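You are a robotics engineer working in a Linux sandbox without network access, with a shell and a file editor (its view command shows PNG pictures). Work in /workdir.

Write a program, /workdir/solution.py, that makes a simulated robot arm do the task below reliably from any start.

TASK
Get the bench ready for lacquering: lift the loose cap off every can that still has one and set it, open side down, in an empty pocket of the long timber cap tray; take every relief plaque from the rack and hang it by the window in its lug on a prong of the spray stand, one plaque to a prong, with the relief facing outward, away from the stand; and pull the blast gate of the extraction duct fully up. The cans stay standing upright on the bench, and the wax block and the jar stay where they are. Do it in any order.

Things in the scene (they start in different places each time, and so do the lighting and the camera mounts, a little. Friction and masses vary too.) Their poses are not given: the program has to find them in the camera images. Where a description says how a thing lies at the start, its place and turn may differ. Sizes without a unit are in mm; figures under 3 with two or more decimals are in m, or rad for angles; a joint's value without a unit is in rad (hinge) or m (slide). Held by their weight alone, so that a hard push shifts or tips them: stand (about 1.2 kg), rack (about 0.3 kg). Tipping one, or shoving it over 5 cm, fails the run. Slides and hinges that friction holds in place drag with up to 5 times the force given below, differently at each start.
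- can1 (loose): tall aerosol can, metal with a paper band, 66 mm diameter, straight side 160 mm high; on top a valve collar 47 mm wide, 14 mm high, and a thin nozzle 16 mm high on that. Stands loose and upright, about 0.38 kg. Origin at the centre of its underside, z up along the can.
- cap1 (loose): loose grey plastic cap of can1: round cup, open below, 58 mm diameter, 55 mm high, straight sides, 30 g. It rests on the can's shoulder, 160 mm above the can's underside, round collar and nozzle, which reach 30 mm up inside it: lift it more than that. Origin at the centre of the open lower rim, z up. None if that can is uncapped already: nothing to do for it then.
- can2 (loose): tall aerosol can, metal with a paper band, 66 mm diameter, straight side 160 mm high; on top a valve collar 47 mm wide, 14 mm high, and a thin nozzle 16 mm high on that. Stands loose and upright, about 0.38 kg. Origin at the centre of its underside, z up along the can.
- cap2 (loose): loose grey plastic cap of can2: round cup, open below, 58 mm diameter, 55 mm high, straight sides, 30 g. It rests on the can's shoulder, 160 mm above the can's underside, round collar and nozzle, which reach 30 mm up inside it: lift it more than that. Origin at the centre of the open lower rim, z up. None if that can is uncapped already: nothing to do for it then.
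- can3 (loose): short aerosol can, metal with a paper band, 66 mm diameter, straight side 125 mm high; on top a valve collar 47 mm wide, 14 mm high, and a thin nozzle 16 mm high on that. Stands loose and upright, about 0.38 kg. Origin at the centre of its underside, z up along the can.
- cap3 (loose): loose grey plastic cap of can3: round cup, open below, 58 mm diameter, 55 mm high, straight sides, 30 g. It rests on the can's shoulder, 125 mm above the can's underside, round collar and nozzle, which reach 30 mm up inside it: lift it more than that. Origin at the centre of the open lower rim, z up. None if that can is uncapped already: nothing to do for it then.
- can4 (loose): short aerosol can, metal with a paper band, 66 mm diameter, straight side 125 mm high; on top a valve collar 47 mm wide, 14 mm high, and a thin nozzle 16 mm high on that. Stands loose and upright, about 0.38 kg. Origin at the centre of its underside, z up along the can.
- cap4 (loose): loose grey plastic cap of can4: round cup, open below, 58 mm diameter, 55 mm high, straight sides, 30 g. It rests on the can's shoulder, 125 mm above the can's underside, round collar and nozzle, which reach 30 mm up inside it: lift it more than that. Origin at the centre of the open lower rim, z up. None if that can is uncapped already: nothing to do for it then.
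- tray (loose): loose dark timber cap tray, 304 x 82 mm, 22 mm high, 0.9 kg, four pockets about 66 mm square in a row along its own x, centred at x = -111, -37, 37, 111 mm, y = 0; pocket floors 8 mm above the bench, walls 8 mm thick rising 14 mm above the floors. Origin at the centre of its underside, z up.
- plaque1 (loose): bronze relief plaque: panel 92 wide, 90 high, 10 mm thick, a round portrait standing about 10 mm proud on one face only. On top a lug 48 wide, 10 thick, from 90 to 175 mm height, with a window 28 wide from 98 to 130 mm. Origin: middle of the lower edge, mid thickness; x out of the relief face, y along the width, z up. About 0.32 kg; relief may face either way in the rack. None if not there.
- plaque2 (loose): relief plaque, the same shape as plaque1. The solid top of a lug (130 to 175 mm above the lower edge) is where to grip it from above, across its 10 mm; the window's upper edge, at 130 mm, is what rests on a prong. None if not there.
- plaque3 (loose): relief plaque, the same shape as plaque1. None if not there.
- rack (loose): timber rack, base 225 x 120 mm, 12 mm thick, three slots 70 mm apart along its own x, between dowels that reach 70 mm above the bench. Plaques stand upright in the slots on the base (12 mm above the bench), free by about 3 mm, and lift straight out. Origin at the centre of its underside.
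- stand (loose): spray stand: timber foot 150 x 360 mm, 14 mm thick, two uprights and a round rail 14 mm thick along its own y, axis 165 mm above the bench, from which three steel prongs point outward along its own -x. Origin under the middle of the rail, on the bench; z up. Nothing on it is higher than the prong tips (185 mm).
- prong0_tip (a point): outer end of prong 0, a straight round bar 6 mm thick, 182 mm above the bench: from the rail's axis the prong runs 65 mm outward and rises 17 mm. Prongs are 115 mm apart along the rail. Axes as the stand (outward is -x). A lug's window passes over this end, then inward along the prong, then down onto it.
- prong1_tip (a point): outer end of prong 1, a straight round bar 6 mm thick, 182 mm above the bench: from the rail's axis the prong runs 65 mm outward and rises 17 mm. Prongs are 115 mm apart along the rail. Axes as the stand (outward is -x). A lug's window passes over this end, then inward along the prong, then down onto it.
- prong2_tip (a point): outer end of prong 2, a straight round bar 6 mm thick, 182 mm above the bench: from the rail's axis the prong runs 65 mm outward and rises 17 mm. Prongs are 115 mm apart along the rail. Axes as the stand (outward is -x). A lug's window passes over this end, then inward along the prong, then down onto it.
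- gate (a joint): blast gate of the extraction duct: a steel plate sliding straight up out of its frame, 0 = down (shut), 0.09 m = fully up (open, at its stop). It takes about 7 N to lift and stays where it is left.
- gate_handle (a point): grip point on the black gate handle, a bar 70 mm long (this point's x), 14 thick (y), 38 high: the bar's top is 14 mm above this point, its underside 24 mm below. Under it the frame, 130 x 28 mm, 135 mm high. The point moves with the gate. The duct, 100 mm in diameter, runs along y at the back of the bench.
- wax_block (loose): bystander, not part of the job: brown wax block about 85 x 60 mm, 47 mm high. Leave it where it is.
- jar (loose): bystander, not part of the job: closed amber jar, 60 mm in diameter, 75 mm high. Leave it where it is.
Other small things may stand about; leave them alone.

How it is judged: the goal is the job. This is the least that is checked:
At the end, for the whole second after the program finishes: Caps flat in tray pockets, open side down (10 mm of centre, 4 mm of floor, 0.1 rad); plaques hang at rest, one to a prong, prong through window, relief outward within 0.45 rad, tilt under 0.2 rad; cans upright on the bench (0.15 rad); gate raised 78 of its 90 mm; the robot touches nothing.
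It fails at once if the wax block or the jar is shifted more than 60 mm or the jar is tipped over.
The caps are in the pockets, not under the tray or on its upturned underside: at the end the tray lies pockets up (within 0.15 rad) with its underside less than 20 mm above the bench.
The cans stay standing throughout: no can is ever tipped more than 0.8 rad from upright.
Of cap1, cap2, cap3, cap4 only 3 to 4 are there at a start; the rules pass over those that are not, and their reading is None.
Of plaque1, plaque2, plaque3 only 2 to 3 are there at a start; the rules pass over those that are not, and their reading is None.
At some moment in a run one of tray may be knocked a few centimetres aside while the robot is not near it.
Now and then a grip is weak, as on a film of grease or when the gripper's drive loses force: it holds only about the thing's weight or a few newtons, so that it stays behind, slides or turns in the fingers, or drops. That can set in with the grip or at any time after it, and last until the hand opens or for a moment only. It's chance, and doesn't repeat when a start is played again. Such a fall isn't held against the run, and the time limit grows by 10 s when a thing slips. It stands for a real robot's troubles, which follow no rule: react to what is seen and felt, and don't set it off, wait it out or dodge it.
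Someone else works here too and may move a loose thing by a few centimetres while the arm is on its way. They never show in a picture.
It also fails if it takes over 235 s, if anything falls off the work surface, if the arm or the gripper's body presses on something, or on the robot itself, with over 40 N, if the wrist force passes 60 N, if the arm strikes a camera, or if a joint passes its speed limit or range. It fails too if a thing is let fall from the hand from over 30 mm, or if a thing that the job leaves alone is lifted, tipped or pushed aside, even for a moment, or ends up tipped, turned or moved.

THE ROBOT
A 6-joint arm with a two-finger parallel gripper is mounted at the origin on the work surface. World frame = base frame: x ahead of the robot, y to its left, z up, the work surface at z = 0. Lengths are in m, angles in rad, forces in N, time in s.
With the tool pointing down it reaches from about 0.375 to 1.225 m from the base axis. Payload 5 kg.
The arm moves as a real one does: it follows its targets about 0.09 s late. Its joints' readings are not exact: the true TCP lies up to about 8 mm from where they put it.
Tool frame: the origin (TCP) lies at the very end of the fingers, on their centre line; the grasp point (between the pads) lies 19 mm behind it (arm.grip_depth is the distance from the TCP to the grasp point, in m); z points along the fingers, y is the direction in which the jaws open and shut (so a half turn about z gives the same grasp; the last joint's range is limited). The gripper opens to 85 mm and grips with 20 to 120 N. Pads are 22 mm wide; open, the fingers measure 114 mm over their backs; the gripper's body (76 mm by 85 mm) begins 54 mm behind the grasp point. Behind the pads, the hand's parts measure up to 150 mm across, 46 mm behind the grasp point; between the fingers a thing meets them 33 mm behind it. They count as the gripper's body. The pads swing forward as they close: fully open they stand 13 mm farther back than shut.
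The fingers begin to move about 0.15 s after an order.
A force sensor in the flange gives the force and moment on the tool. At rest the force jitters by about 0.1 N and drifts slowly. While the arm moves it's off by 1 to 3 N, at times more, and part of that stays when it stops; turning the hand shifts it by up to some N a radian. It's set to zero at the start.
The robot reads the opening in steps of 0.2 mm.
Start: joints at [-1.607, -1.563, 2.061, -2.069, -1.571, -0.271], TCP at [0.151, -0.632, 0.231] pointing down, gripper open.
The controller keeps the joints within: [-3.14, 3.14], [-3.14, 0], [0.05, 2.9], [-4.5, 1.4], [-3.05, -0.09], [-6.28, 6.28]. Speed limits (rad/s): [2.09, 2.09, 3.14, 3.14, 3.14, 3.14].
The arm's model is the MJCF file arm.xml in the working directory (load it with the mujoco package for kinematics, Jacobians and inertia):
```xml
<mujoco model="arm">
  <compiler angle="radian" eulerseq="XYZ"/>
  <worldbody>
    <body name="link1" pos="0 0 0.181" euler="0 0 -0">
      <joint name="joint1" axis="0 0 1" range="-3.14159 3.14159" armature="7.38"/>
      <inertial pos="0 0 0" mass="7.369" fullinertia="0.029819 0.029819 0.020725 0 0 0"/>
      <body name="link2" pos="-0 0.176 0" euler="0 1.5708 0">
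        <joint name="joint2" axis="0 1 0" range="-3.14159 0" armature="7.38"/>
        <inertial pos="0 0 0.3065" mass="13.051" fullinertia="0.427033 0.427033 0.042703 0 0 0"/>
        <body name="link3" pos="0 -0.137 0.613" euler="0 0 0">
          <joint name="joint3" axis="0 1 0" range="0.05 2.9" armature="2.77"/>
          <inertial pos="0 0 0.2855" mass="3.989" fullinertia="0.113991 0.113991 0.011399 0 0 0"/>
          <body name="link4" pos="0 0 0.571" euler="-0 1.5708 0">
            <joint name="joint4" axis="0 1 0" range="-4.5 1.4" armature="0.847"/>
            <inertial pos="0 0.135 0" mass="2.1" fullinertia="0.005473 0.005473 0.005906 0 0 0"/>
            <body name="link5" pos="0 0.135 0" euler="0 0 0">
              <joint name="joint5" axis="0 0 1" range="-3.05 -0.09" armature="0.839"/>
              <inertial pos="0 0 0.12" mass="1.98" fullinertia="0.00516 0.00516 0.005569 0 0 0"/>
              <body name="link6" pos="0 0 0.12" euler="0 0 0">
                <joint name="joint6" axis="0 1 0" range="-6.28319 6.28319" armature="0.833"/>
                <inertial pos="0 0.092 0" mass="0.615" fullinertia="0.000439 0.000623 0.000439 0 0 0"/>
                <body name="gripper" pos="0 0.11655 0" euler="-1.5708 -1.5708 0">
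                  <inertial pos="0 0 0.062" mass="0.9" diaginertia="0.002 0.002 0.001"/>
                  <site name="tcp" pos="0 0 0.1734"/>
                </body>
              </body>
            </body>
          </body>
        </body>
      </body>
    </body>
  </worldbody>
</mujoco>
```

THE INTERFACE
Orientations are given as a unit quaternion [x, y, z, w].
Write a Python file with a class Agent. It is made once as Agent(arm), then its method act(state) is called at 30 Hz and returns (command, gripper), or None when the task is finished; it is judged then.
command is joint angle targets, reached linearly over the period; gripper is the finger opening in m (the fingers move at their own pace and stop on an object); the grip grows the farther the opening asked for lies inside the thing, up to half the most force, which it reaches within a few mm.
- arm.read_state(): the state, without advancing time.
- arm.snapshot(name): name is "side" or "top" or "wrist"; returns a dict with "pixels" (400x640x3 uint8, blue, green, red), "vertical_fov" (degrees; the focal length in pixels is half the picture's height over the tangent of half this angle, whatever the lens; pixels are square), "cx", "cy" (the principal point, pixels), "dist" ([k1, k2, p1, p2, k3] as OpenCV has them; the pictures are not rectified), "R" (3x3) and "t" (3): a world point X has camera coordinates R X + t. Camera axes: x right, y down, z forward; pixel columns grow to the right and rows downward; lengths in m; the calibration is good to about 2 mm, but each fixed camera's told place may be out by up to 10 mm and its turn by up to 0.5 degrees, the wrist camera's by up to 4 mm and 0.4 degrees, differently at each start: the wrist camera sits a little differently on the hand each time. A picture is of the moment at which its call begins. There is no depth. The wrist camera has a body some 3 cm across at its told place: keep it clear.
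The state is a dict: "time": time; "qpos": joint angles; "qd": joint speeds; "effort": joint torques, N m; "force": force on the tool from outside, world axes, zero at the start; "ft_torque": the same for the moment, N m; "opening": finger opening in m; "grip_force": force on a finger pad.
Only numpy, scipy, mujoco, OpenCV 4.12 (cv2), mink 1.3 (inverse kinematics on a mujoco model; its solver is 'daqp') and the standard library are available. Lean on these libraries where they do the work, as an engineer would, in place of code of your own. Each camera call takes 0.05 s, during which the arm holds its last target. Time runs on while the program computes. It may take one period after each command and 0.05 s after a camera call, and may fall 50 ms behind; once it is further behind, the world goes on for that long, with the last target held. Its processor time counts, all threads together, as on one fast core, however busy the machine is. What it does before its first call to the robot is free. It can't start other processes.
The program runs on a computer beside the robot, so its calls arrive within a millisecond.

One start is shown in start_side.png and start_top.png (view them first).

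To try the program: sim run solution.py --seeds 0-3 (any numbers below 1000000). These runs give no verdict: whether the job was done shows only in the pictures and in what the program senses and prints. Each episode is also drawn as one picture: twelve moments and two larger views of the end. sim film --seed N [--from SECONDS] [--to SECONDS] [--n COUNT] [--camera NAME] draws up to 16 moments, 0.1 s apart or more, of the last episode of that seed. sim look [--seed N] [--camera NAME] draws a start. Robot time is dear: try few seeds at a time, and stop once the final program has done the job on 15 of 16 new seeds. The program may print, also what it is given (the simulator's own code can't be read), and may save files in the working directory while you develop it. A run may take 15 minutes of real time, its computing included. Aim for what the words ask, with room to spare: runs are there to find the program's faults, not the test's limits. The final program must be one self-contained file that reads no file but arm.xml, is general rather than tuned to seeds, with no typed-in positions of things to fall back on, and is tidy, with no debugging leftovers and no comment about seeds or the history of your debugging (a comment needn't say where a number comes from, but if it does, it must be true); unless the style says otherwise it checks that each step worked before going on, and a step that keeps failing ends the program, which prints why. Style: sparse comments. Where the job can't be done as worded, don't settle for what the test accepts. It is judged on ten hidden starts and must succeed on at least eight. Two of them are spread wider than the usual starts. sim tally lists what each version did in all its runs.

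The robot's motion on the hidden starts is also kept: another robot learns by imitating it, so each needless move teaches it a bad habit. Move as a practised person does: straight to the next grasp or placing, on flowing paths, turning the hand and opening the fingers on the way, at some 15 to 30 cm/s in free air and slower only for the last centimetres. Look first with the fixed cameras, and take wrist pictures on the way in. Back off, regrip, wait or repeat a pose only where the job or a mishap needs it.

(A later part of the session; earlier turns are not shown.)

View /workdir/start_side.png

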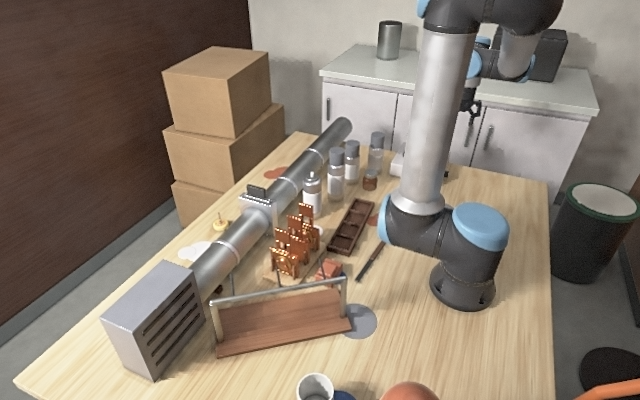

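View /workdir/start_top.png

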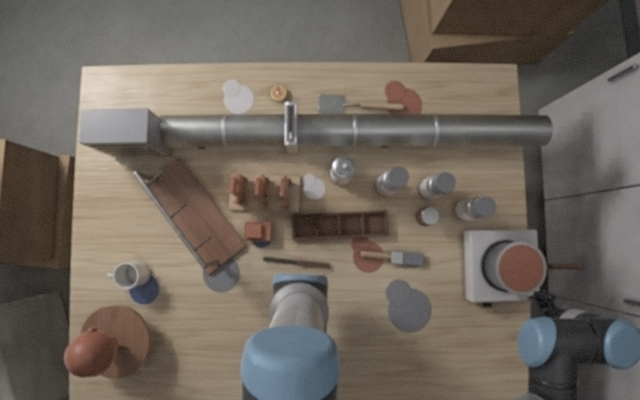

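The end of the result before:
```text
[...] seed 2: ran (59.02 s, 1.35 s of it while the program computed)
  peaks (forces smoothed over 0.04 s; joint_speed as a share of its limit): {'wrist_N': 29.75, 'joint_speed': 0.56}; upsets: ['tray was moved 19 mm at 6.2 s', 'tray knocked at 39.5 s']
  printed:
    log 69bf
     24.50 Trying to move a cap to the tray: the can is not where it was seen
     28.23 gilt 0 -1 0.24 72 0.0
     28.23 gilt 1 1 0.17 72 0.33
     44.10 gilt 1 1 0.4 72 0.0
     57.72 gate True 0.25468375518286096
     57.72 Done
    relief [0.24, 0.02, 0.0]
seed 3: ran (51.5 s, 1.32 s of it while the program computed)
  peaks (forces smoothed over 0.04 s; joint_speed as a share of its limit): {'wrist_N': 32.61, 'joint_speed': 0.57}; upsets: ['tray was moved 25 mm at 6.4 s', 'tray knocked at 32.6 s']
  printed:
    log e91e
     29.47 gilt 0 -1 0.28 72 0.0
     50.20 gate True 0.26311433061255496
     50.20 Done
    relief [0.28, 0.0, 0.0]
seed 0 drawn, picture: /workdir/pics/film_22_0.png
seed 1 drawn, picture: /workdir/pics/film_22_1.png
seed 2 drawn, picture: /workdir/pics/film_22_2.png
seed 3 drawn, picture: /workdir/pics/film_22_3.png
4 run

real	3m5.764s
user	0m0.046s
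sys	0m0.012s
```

```bash
cd /workdir; python show.py 5d53 f 21 27; python show.py 5d53 t 23.4 25; python show.py 858a f 25 47;python show.py 858a t 41.8 43.4;  python show.py 5d53 t 4.9 6.5 2; python show.py 858a i 25 47
```

View /workdir/v/a.png

```text
21 t=22.42 [521. 234. 231.] -3.02
     PLAQUE 8 [524.8 243.5  11.9] 1.639 q0.59 d [-0.2 -0.5 -0.1] 
22 t=23.77 [525. 243. 157.] -3.07
     held PLAQUE [   0.2    0.6 -144.9] tilt [-0.  0.] q0.56
23 t=24.25 [525. 243. 191.] -3.07
     held PLAQUE [   0.3    0.7 -144.9] tilt [-0.     0.001] q0.25
     held PLAQUE [   2.1    0.7 -144.6] tilt [-0.018  0.002] q0.28
     held PLAQUE [   3.     0.7 -147.1] tilt [-0.018  0.001] q0.27
24 t=24.50 [524. 244. 223.] -3.03
     held PLAQUE [   0.3    0.8 -144.9] tilt [-0.     0.001] q0.09
     held PLAQUE [  -1.1    0.9 -144.1] tilt [0.001 0.001] q0.32
     held PLAQUE [   2.8    0.6 -176.1] tilt [-0.012  0.   ] q0.26
     RAIL 13 [430.5 388.7  -0.5] 1.959 q0.49 d [-0.2  0.9 -0.5] 
     RAIL 13 [428.7 385.5   2.9] 1.959 q0.69 d [-0.5 -0.7 -0.1] 
25 t=25.42 [510. 255. 289.] -2.17
     PLAQUE 8 [516.1 250.   93.4] 2.197 q0.27 d [ 0.7 -0.1 -0. ] 
     PLAQUE 8 [504.  265.3  93.5] 2.167 q0.22 d [0.2 0.1 0.1] 
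     PLAQUE 9 [530.5 110.6  11.7] 1.646 q0.38 d [ 1.4  1.  -0.3] 
     PLAQUE 9 [533.4 100.9   9. ] 1.639 q0.59 d [ 0.3 -0.2 -0. ] 
     PLAQUE 10 [524.3 178.6  11.9] 1.761 q0.38 d [-2.4 -1.1 -0.1] 
     PLAQUE 10 [528.8 173.4   9.1] 1.616 q0.60 d [-0.5  0.4  0.1] 
26 t=26.00 [515. 250. 302.] -2.53
     PLAQUE 8 [515.6 250.4  93.5] 2.152 q0.24 d [0.1 0.3 0.1] 
     PLAQUE 8 [510.  276.5  90.5] 2.039 q0.24 d [1.4 1.2 0.1] 
27 t=26.65 [516. 250. 309.] -2.53
     PLAQUE 8 [515.6 250.2  93.1] 2.142 q0.28 d [ 0.1  0.1 -0.3] 
     PLAQUE 8 [509.9 276.2  90.4] 1.984 q0.19 d [1.4 0.9 0. ] 
23.40 [524.6 243.4 157.4] -3.07 tz156.9 F [ 4.8 -8.6 -0.2] o36.1/8 g0 cpu1 0 pick_plaque>take>until
23.43 [524.7 243.4 157.1] -3.07 tz156.9 F [ 4.8 -8.4  0.1] o36.1/8 g0 cpu1 0 pick_plaque>take>until
23.47 [524.7 243.4 156.9] -3.07 tz156.9 F [ 4.7 -8.7  0. ] o36.1/8 g0 cpu0 0 pick_plaque>take>until
23.50 [524.7 243.4 156.8] -3.07 tz156.9 F [ 4.9 -8.2  0.1] o36.1/8 g0 cpu0 0 pick_plaque>take>until
23.53 [524.8 243.4 156.8] -3.07 tz156.9 F [ 4.7 -8.1  0.1] o34.5/8 g0 cpu0 0 pick_plaque>take>until
23.57 [524.8 243.4 156.8] -3.07 tz156.9 F [ 5.1 -8.5  0. ] o30.1/8 g0 cpu0 0 pick_plaque>take>until
23.60 [524.8 243.5 156.9] -3.07 tz156.9 F [ 5.  -8.3  0.2] o25.2/8 g0 cpu0 0 pick_plaque>take>until
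23.63 [524.8 243.5 156.8] -3.07 tz156.9 F [ 4.9 -8.7  0.1] o20.3/8 g0 cpu1 0 pick_plaque>take>until
23.67 [524.8 243.5 156.9] -3.07 tz156.9 F [ 4.6 -8.6 -0.1] o15.1/8 g0 cpu0 0 pick_plaque>take>until
23.70 [524.8 243.5 156.9] -3.07 tz156.9 F [ 4.3 -7.9  1.1] o10.3/8 g2 cpu0 0 pick_plaque>take>until
23.73 [524.9 243.5 157. ] -3.07 tz156.9 F [ 5.5 -8.7 -0.1] o9.3/8 g59 cpu1 0 hang>pick_plaque>take
23.77 [524.9 243.5 157. ] -3.07 tz157.0 F [ 5.5 -8.5  0.4] o9.3/8 g59 cpu30 44 approach>lifting>until
23.85 [524.9 243.5 157. ] -3.07 tz157.4 F [ 5.5 -8.4  0.5] o9.3/8 g59 cpu0 44 approach>lifting>until
23.88 [524.9 243.5 157. ] -3.07 tz158.6 F [ 5.2 -8.  -1.4] o9.3/8 g59 cpu0 44 approach>lifting>until
23.92 [524.8 243.5 157.1] -3.07 tz160.7 F [ 5.1 -8.9 -3.4] o9.3/8 g59 cpu0 44 approach>lifting>until
23.95 [524.6 243.4 157.4] -3.07 tz163.9 F [ 5.4 -8.4 -3.9] o9.6/8 g44 cpu0 44 approach>lifting>until
23.98 [524.5 243.4 158.3] -3.07 tz168.1 F [ 4.9 -8.9 -2.9] o9.8/8 g15 cpu0 44 approach>lifting>until
24.02 [524.5 243.4 160.1] -3.07 tz173.0 F [ 4.5 -8.  -3.4] o9.8/8 g9 cpu1 44 approach>lifting>until
24.05 [524.4 243.4 162.8] -3.07 tz178.2 F [ 4.3 -7.7 -3.7] o9.8/8 g8 cpu0 44 approach>lifting>until
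24.08 [524.4 243.4 166.4] -3.07 tz183.5 F [ 4.6 -8.3 -3.2] o9.8/8 g7 cpu0 44 approach>lifting>until
24.12 [524.5 243.4 170.7] -3.07 tz188.9 F [ 5.1 -7.6 -1.9] o9.8/8 g6 cpu1 44 approach>lifting>until
24.15 [524.6 243.4 175.5] -3.07 tz194.2 F [ 4.4 -7.9 -0.9] o9.8/8 g5 cpu0 44 approach>lifting>until
24.18 [524.6 243.4 180.7] -3.07 tz199.5 F [ 4.7 -8.6 -0.9] o9.8/4 g4 cpu0 44 approach>lifting>until
24.22 [524.7 243.4 186. ] -3.07 tz204.9 F [ 5.7 -8.1 -0. ] o9.8/4 g4 cpu0 41 approach>lifting>until
24.25 [524.8 243.4 191.3] -3.07 tz210.3 F [ 6.1 -8.  -0.7] o9.6/8 g6 cpu23 38 approach>lifting>check_load
24.33 [525.2 243.5 202.4] -3.07 tz215.7 F [ 5.1 -9.3  1.2] o8.4/4 g0 cpu8 37 lifting>check_load>locate
24.37 [525.  243.5 205.3] -3.07 tz220.9 F [ 4.3 -8.6 -1.4] o5.4/4 g0 cpu25 36 lifting>check_load>locate
24.40 [524.7 243.5 208.9] -3.07 tz225.7 F [ 4.3 -8.6 -2. ] o4.4/4 g0 cpu20 35 lifting>check_load>locate
24.43 [524.5 243.6 213.3] -3.07 tz229.6 F [ 4.3 -9.6 -0.4] o4.4/4 g0 cpu7 34 lifting>check_load>locate
24.47 [524.3 243.8 218.1] -3.05 tz232.7 F [ 3.9 -9.4  0.1] o5.8/4 g0 cpu4 33 place_plaque>approach>until
24.50 [523.9 244.2 222.8] -3.03 tz234.8 F [ 4.7 -9.8 -0.4] o6.5/4 g0 cpu28 33 approach>look>check_load
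24.58 [522.9 245.3 231.1] -2.97 tz236.1 F [ 5.6 -7.9  1.8] o4.4/4 g0 cpu9 32 look>check_load>locate
24.62 [522.4 245.6 232.7] -2.95 tz236.9 F [ 6.3 -7.6 -0.1] o4.4/4 g0 cpu30 31 look>check_load>locate
24.65 [521.5 246.1 234.1] -2.91 tz237.4 F [ 4.1 -7.4 -0.1] o4.4/4 g0 cpu12 31 look>check_load>locate
24.68 [520.7 246.8 235.3] -2.86 tz237.8 F [ 4.1 -6.1  0.2] o4.4/4 g0 cpu8 31 look>check_load>locate
24.72 [519.7 247.5 236.3] -2.81 tz238.1 F [ 3.2 -7.8 -0.7] o4.4/4 g0 cpu14 30 approach>look>locate
24.75 [518.8 248.2 237. ] -2.76 tz238.2 F [ 4.  -7.2 -1.1] o4.4/4 g0 cpu1 30 approach>look>locate
24.78 [517.9 248.8 237.5] -2.70 tz238.4 F [ 3.9 -6.2  0.3] o4.4/4 g0 cpu38 29 approach>look>locate
24.82 [517.  249.5 237.9] -2.65 tz238.5 F [ 4.6 -6.4 -1.7] o4.4/4 g0 cpu14 29 approach>look>locate
24.85 [516.1 250.1 238.1] -2.59 tz238.5 F [ 6.  -5.8 -1.1] o4.4/4 g0 cpu12 38 place_plaque>approach>until
24.88 [515.3 250.7 238.3] -2.53 tz238.6 F [ 5.2 -4.4 -0.1] o4.4/36 g0 cpu6 43 pick_plaque>approach>until
24.92 [514.5 251.3 238.4] -2.48 tz239.0 F [ 5.7 -4.7 -0.9] o4.4/36 g0 cpu0 43 pick_plaque>approach>until
24.95 [513.7 251.9 238.5] -2.42 tz240.1 F [ 5.2 -4.3 -1. ] o4.4/36 g0 cpu2 43 pick_plaque>approach>until
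24.98 [512.9 252.5 238.7] -2.37 tz242.2 F [ 4.6 -5.2 -0.6] o4.4/36 g0 cpu1 43 pick_plaque>approach>until
25 t=26.90 [552. 146. 232.] -0.16
     PLAQUE 9 [552.1 154.8  11.9] 1.413 q0.21 d [ 0.2 -0.1 -0.1] 
     PLAQUE 9 [561.9 144.4   8.9] 1.413 q0.37 d [ 0.4 -0.8 -0.1] 
26 t=27.52 [560. 147. 226.] -0.16
     PLAQUE 9 [561.5 144.3   8.9] 1.427 q0.52 d [-0.4 -0.1  0. ] 
     PLAQUE 9 [559. 147.   6.] 1.368 q0.34 d [-0.3  0.1  0.1] 
27 t=28.83 [562. 144. 154.] -0.14
     held PLAQUE [  -1.2    0.8 -144.3] tilt [-0.001  0.001] q0.36
28 t=29.32 [561. 144. 188.] -0.14
     held PLAQUE [  -1.2    0.6 -144.4] tilt [-0.     0.001] q0.26
     held PLAQUE [   0.5    0.5 -144.8] tilt [-0.011  0.001] q0.27
     held PLAQUE [   0.2    0.7 -176.8] tilt [-0.006 -0.   ] q0.53
29 t=30.07 [562. 151. 269.] -0.25
     PLAQUE 9 [560.8 147.2  47.6] 1.364 q0.33 d [-1.6 -1.6 -0. ] [-0.01  0.  ]
     PLAQUE 9 [566.6 144.8  44.6] 1.329 q0.28 d [ 1.  -0.2  0. ] [-0.01  0.  ]
30 t=30.68 [562. 149. 264.] -0.21
     PLAQUE 9 [559.6 147.5  47.6] 1.362 q0.26 d [-2.8 -1.3 -0. ] [-0.01  0.  ]
     PLAQUE 9 [566.5 144.8  44.6] 1.332 q0.30 d [ 0.8 -0.3 -0. ] [-0.01  0.  ]
31 t=31.30 [562. 149. 264.] -0.21
     PLAQUE 9 [559.4 147.8  47.6] 1.357 q0.25 d [-2.9 -1.   0. ] [-0.01  0.  ]
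     PLAQUE 9 [566.5 144.7  44.6] 1.329 q0.32 d [ 0.8 -0.3  0. ] [-0.01  0.  ]
32 t=31.92 [562. 149. 264.] -0.21
     PLAQUE 9 [559.8 147.6  47.5] 1.354 q0.30 d [-2.5 -1.2 -0.1] [-0.01  0.  ]
     PLAQUE 9 [564.4 145.3  44.7] 1.337 q0.34 d [-1.3  0.3  0.1] [-0.01  0.  ]
33 t=32.10 [562. 149. 257.] -0.21
     PLAQUE 9 [560.2 147.3  47.7] 1.361 q0.27 d [-2.2 -1.5  0.1] [-0.01  0.  ]
     PLAQUE 9 [566.7 144.9  44.8] 1.337 q0.39 d [0.  0.1 0.1] [-0.01  0.  ]
     PLAQUE 8 [530.1  18.4  12.4] 1.487 q0.18 d [-1.9 -0.6  0.4] 
     PLAQUE 8 [545.8   2.3  13.3] 1.442 q0.64 d [0.1 0.3 1.3] 
34 t=32.72 [565. 146. 267.] -0.23
     PLAQUE 9 [567.5 145.1  44.7] 1.329 q0.38 d [ 0.8  0.2 -0.1] [-0.01  0.  ]
     PLAQUE 9 [567.  145.4  41.8] 1.325 q0.43 d [0.3 0.5 0.1] [-0.01  0.  ]
35 t=34.07 [566. 145. 187.] -0.25
     held PLAQUE [  -0.5   -0.2 -145. ] tilt [-0.006 -0.002] q0.31
36 t=34.55 [566. 145. 221.] -0.25
     held PLAQUE [  -0.3   -0.1 -145.1] tilt [-0.005 -0.001] q0.22
     held PLAQUE [   1.    -0.1 -145. ] tilt [-0.013 -0.002] q0.37
     held PLAQUE [  -1.     0.5 -166.8] tilt [-0.014 -0.003] q0.48
37 t=36.10 [570. 221. 280.] -2.33
     held PLAQUE [  -0.9    0.3 -166.8] tilt [-0.014 -0.002] q0.45
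     RAIL 13 [425.2 309.7   0.5] 1.964 q0.43 d [-0.1 -1.   0.5] 
     RAIL 13 [435.6 299.1   3.6] 1.969 q0.75 d [ 0.4 -0.5  0.6] 
38 t=36.62 [576. 246. 277.] -2.75
     held PLAQUE [  -0.9    0.4 -166.8] tilt [-0.014 -0.002] q0.42
     held PLAQUE [  -1.3    0.3 -167.4] tilt [-0.01  -0.002] q0.48
     held PLAQUE [  -1.3    0.4 -169. ] tilt [-0.012 -0.002] q0.50
     RAIL 13 [436.1 298.6   4.9] 1.966 q0.82 d [ 0.4 -0.6  1.4] 
39 t=39.77 [546. 317. 277.] -2.76
40 t=40.48 [546. 139. 268.] -3.10
     PLAQUE 8 [547.4   1.9  13.5] 1.431 q0.64 d [ 1.6 -0.3  0.3] 
41 t=41.10 [547.   8. 238.] 3.00
     PLAQUE 8 [547.5   2.5  13.1] 1.429 q0.60 d [ 0.1  0.5 -0.4] 
42 t=42.45 [548.   2. 158.] 3.00
     held PLAQUE [   0.2    0.4 -145.2] tilt [-0.     0.001] q0.59
43 t=42.93 [547.   2. 193.] 3.00
     held PLAQUE [   0.2    0.5 -145.2] tilt [-0.     0.001] q0.18
     held PLAQUE [   0.8    0.3 -146. ] tilt [0.002 0.001] q0.22
     held PLAQUE [ -13.3    0.9 -144.7] tilt [-0.008 -0.001] q0.17
44 t=43.85 [542.  18. 304.] 3.03
     PLAQUE 8 [546.1  10.5  83.6] -1.714 q0.36 d [ 1.9 -0.7 -0.1] 
     PLAQUE 8 [531.7   7.4  80.7] -1.830 q0.39 d [0.4 0.6 0. ] 
45 t=44.47 [535.   8. 298.] 2.91
     PLAQUE 8 [530.3   7.4  80.6] -1.825 q0.41 d [-1.4 -0.  -0.1] 
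     PLAQUE 8 [530.9   7.   77.7] -1.828 q0.39 d [ 0.3  0.3 -0.1] 
46 t=46.98 [530.   7. 281.] 2.89
     PLAQUE 8 [530.6   7.2  80.8] -1.816 q0.29 d [ 0.3 -0.2  0.2] 
     PLAQUE 8 [529.3   8.   77.6] -1.811 q0.27 d [-1.   0.6 -0.1] 
41.82 [547.5   2.5 175.4] 3.00 tz165.1 F [-7.4  2.   1.2] o35.9/36 g0 cpu1 0 take>feel>until
41.85 [547.5   2.5 172.4] 3.00 tz162.6 F [-7.2  2.2  0.4] o36.1/36 g0 cpu0 0 take>feel>until
41.88 [547.5   2.5 169.4] 3.00 tz160.7 F [-6.4  1.5  0.6] o36.1/36 g0 cpu0 0 take>feel>until
41.92 [547.5   2.5 166.7] 3.00 tz159.4 F [-7.1  3.2  1.4] o35.9/36 g0 cpu0 0 take>feel>until
41.95 [547.5   2.5 164.2] 3.00 tz158.6 F [-6.9  2.4  0.7] o35.9/36 g0 cpu0 0 take>feel>until
41.98 [547.4   2.5 162.1] 3.00 tz158.3 F [-6.2  3.   0.2] o35.9/36 g0 cpu1 0 take>feel>until
42.02 [547.4   2.5 160.5] 3.00 tz158.2 F [-7.3  3.2  0. ] o36.1/36 g0 cpu0 0 take>feel>until
42.05 [547.3   2.5 159.4] 3.00 tz158.1 F [-6.5  3.   0.2] o36.1/8 g0 cpu1 0 pick_plaque>take>until
42.08 [547.3   2.5 158.7] 3.00 tz158.1 F [-7.   2.4  0.5] o35.9/8 g0 cpu0 0 pick_plaque>take>until
42.12 [547.4   2.5 158.3] 3.00 tz158.1 F [-6.5  2.1  0.7] o36.1/8 g0 cpu0 0 pick_plaque>take>until
42.15 [547.4   2.5 158.2] 3.00 tz158.1 F [-6.6  2.7  1.1] o36.1/8 g0 cpu0 0 pick_plaque>take>until
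42.18 [547.4   2.5 158.1] 3.00 tz158.1 F [-6.6  2.5  1. ] o36.1/8 g0 cpu0 0 pick_plaque>take>until
42.22 [547.5   2.5 158.1] 3.00 tz158.1 F [-6.7  2.7  0.7] o34.5/8 g0 cpu0 0 pick_plaque>take>until
42.25 [547.5   2.5 158.1] 3.00 tz158.1 F [-6.8  2.5  0.6] o30.1/8 g0 cpu0 0 pick_plaque>take>until
42.28 [547.5   2.5 158.1] 3.00 tz158.1 F [-6.6  2.4  0.8] o25.2/8 g0 cpu0 0 pick_plaque>take>until
42.32 [547.5   2.4 158.1] 3.00 tz158.1 F [-6.7  2.5  0.8] o20.3/8 g0 cpu0 0 pick_plaque>take>until
42.35 [547.5   2.5 158.1] 3.00 tz158.1 F [-6.8  2.4  0.9] o15.1/8 g0 cpu0 0 pick_plaque>take>until
42.38 [547.5   2.5 158.1] 3.00 tz158.1 F [-6.4  3.1  1.4] o10.3/8 g0 cpu1 0 pick_plaque>take>until
42.42 [547.6   2.4 158.3] 3.00 tz158.1 F [-5.9  1.8  1.1] o9.3/8 g59 cpu0 0 hang>pick_plaque>take
42.45 [547.6   2.4 158.2] 3.00 tz158.2 F [-6.7  2.5  1.9] o9.3/8 g59 cpu26 44 approach>lifting>until
42.53 [547.6   2.4 158.2] 3.00 tz158.7 F [-6.5  2.5  1.5] o9.3/8 g59 cpu0 44 approach>lifting>until
42.57 [547.6   2.4 158.3] 3.00 tz159.9 F [-6.3  2.8  0.7] o9.3/8 g59 cpu0 44 approach>lifting>until
42.60 [547.5   2.5 158.3] 3.00 tz162.0 F [-6.9  2.4 -3.1] o9.3/8 g59 cpu0 44 approach>lifting>until
42.63 [547.3   2.5 158.7] 3.00 tz165.2 F [-7.2  2.1 -2.7] o9.6/8 g30 cpu0 44 approach>lifting>until
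42.67 [547.2   2.6 159.6] 3.00 tz169.4 F [-7.1  3.  -1.7] o9.8/8 g14 cpu1 44 approach>lifting>until
42.70 [547.2   2.5 161.4] 3.00 tz174.2 F [-6.2  2.6 -2.4] o9.8/8 g10 cpu0 44 approach>lifting>until
42.73 [547.1   2.6 164.1] 3.00 tz179.5 F [-7.1  2.7 -1.1] o9.8/8 g10 cpu0 44 approach>lifting>until
42.77 [547.1   2.6 167.7] 3.00 tz184.8 F [-6.9  1.9 -2.3] o9.8/8 g8 cpu0 44 approach>lifting>until
42.80 [547.2   2.6 172. ] 3.00 tz190.1 F [-6.2  1.6 -2.1] o9.8/8 g7 cpu0 44 approach>lifting>until
42.83 [547.2   2.5 176.8] 3.00 tz195.5 F [-6.5  2.9 -1.6] o9.8/8 g6 cpu0 44 approach>lifting>until
42.87 [547.3   2.5 182. ] 3.00 tz200.8 F [-6.9  1.5 -2.4] o9.8/8 g5 cpu0 44 approach>lifting>until
42.90 [547.4   2.5 187.3] 3.00 tz206.2 F [-6.4  3.4 -1.1] o9.8/8 g5 cpu0 41 approach>lifting>until
42.93 [547.5   2.5 192.6] 3.00 tz211.6 F [-7.   2.4 -1.5] o9.1/8 g5 cpu19 38 approach>lifting>check_load
43.02 [547.9   2.4 203.6] 3.00 tz217.0 F [-7.   1.7  0.9] o8.4/4 g0 cpu5 35 lifting>check_load>locate
43.05 [547.7   2.5 206.5] 3.00 tz222.4 F [-6.5  1.3 -1.3] o8.4/4 g0 cpu23 33 lifting>check_load>locate
43.08 [547.3   2.8 210.2] 3.00 tz227.4 F [-6.7  0.7 -1.8] o8.4/4 g0 cpu11 32 lifting>check_load>locate
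43.12 [547.    3.5 214.7] 3.00 tz231.7 F [-8.3  2.1 -1. ] o8.4/4 g0 cpu3 30 lifting>check_load>locate
43.15 [546.6   5.  219.6] 3.01 tz235.0 F [-7.8  1.3  0.1] o8.4/4 g0 cpu2 29 place_plaque>approach>until
43.18 [545.7   7.6 224.5] 3.01 tz237.3 F [-6.   1.   0.9] o7.0/4 g0 cpu0 28 place_plaque>approach>until
43.22 [544.5  11.7 228.9] 3.02 tz238.8 F [-7.4  0.8  1. ] o4.7/36 g0 cpu3 40 pick_plaque>approach>until
43.25 [542.7  17.1 232.6] 3.03 tz240.3 F [-5.7  0.9  0.4] o4.4/36 g0 cpu1 38 pick_plaque>approach>until
43.28 [540.4  23.7 235.5] 3.05 tz242.6 F [-6.7  1.1  1.2] o4.4/36 g0 cpu0 36 pick_plaque>approach>until
43.32 [537.8  31.1 237.7] 3.07 tz246.3 F [-7.2  2.2 -0.2] o4.4/36 g0 cpu0 33 pick_plaque>approach>until
43.35 [535.1  38.4 239.7] 3.09 tz251.8 F [-7.7  2.2  0.8] o4.4/36 g0 cpu0 30 pick_plaque>approach>until
43.38 [532.6  45.  242.1] 3.11 tz258.6 F [-8.2  3.7  0.2] o5.8/36 g0 cpu0 28 pick_plaque>approach>until
4.92 [ 478.6 -520.7  168. ] -1.99 tz157.4 F [ 4.2 -1.7  0.4] o79.9/80 g0 cpu1 0 take>feel>until
4.98 [ 478.6 -520.7  161.9] -1.99 tz151.9 F [ 4.3 -2.2  0.5] o79.9/80 g0 cpu0 0 take>feel>until
5.05 [ 478.6 -520.7  156.1] -1.99 tz148.1 F [ 3.6 -2.3 -0.1] o79.9/80 g0 cpu0 0 take>feel>until
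5.12 [ 478.5 -520.6  151.1] -1.99 tz146.4 F [ 2.5 -2.  -0.8] o79.9/80 g0 cpu0 0 take>feel>until
5.18 [ 478.5 -520.5  147.9] -1.99 tz146.2 F [ 3.  -3.  -0.7] o79.9/56 g0 cpu0 0 pick_cap>take>until
5.25 [ 478.5 -520.5  146.5] -1.99 tz146.2 F [ 3.1 -3.   0.2] o79.9/56 g0 cpu0 0 pick_cap>take>until
5.32 [ 478.5 -520.6  146.1] -1.99 tz146.2 F [ 3.3 -2.2  0. ] o79.9/56 g0 cpu0 0 pick_cap>take>until
5.38 [ 478.6 -520.6  146.1] -1.99 tz146.2 F [ 3.6 -1.9  0.4] o74.3/56 g0 cpu0 0 pick_cap>take>until
5.45 [ 478.6 -520.7  146.2] -1.99 tz146.2 F [ 3.3 -2.   0.4] o65.0/56 g0 cpu0 0 pick_cap>take>until
5.52 [ 478.6 -520.8  146.4] -1.99 tz146.2 F [ 2.4 -3.   9.3] o56.9/56 g60 cpu0 0 uncap>pick_cap>take
5.63 [ 478.7 -521.   146.6] -1.99 tz146.8 F [ 3.5 -2.7  3.7] o56.9/56 g64 cpu0 44 approach>lifting>until
5.70 [ 478.7 -520.9  146.7] -1.99 tz150.1 F [ 3.4 -2.4 -0.1] o56.9/56 g64 cpu0 44 approach>lifting>until
5.77 [ 478.5 -520.6  147.8] -1.99 tz157.4 F [ 3.8 -2.3 -1.6] o56.9/56 g64 cpu0 44 approach>lifting>until
5.83 [ 478.4 -520.4  152.2] -1.99 tz167.5 F [ 3.9 -2.2 -2.6] o56.9/56 g64 cpu0 42 approach>lifting>until
5.95 [ 478.7 -520.8  165.1] -1.99 tz178.7 F [ 5.1 -2.6  0.3] o56.9/56 g64 cpu0 36 place_cap>approach>until
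6.02 [ 478.5 -520.4  171.5] -1.99 tz190.3 F [ 3.2 -1.4 -2.2] o56.9/57 g64 cpu0 31 place_cap>approach>until
6.08 [ 478.4 -519.2  181.5] -1.99 tz199.1 F [ 3.6 -1.9 -2. ] o56.9/57 g64 cpu0 28 place_cap>approach>until
6.15 [ 478.3 -514.7  192.1] -1.99 tz200.6 F [ 3.4 -3.7  1.4] o56.9/57 g64 cpu0 25 place_cap>approach>until
6.22 [ 477.9 -504.7  198.7] -1.99 tz194.9 F [ 3.4 -6.3  2.4] o56.9/57 g62 cpu0 22 place_cap>approach>until
6.28 [ 477.2 -490.4  198.6] -1.99 tz185.9 F [ 1.7 -3.2  1.9] o57.1/57 g53 cpu0 19 place_cap>approach>until
6.35 [ 476.4 -474.2  192.5] -1.99 tz175.6 F [ 2.8 -2.7  1.9] o57.1/57 g45 cpu0 17 place_cap>approach>until
6.42 [ 475.4 -458.   183.4] -1.99 tz164.4 F [ 1.2 -1.5 -1. ] o57.3/57 g37 cpu1 14 place_cap>approach>until
6.48 [ 474.5 -442.5  172.9] -1.99 tz152.6 F [ 2.  -2.9 -0. ] o57.3/57 g32 cpu0 11 place_cap>approach>until
```

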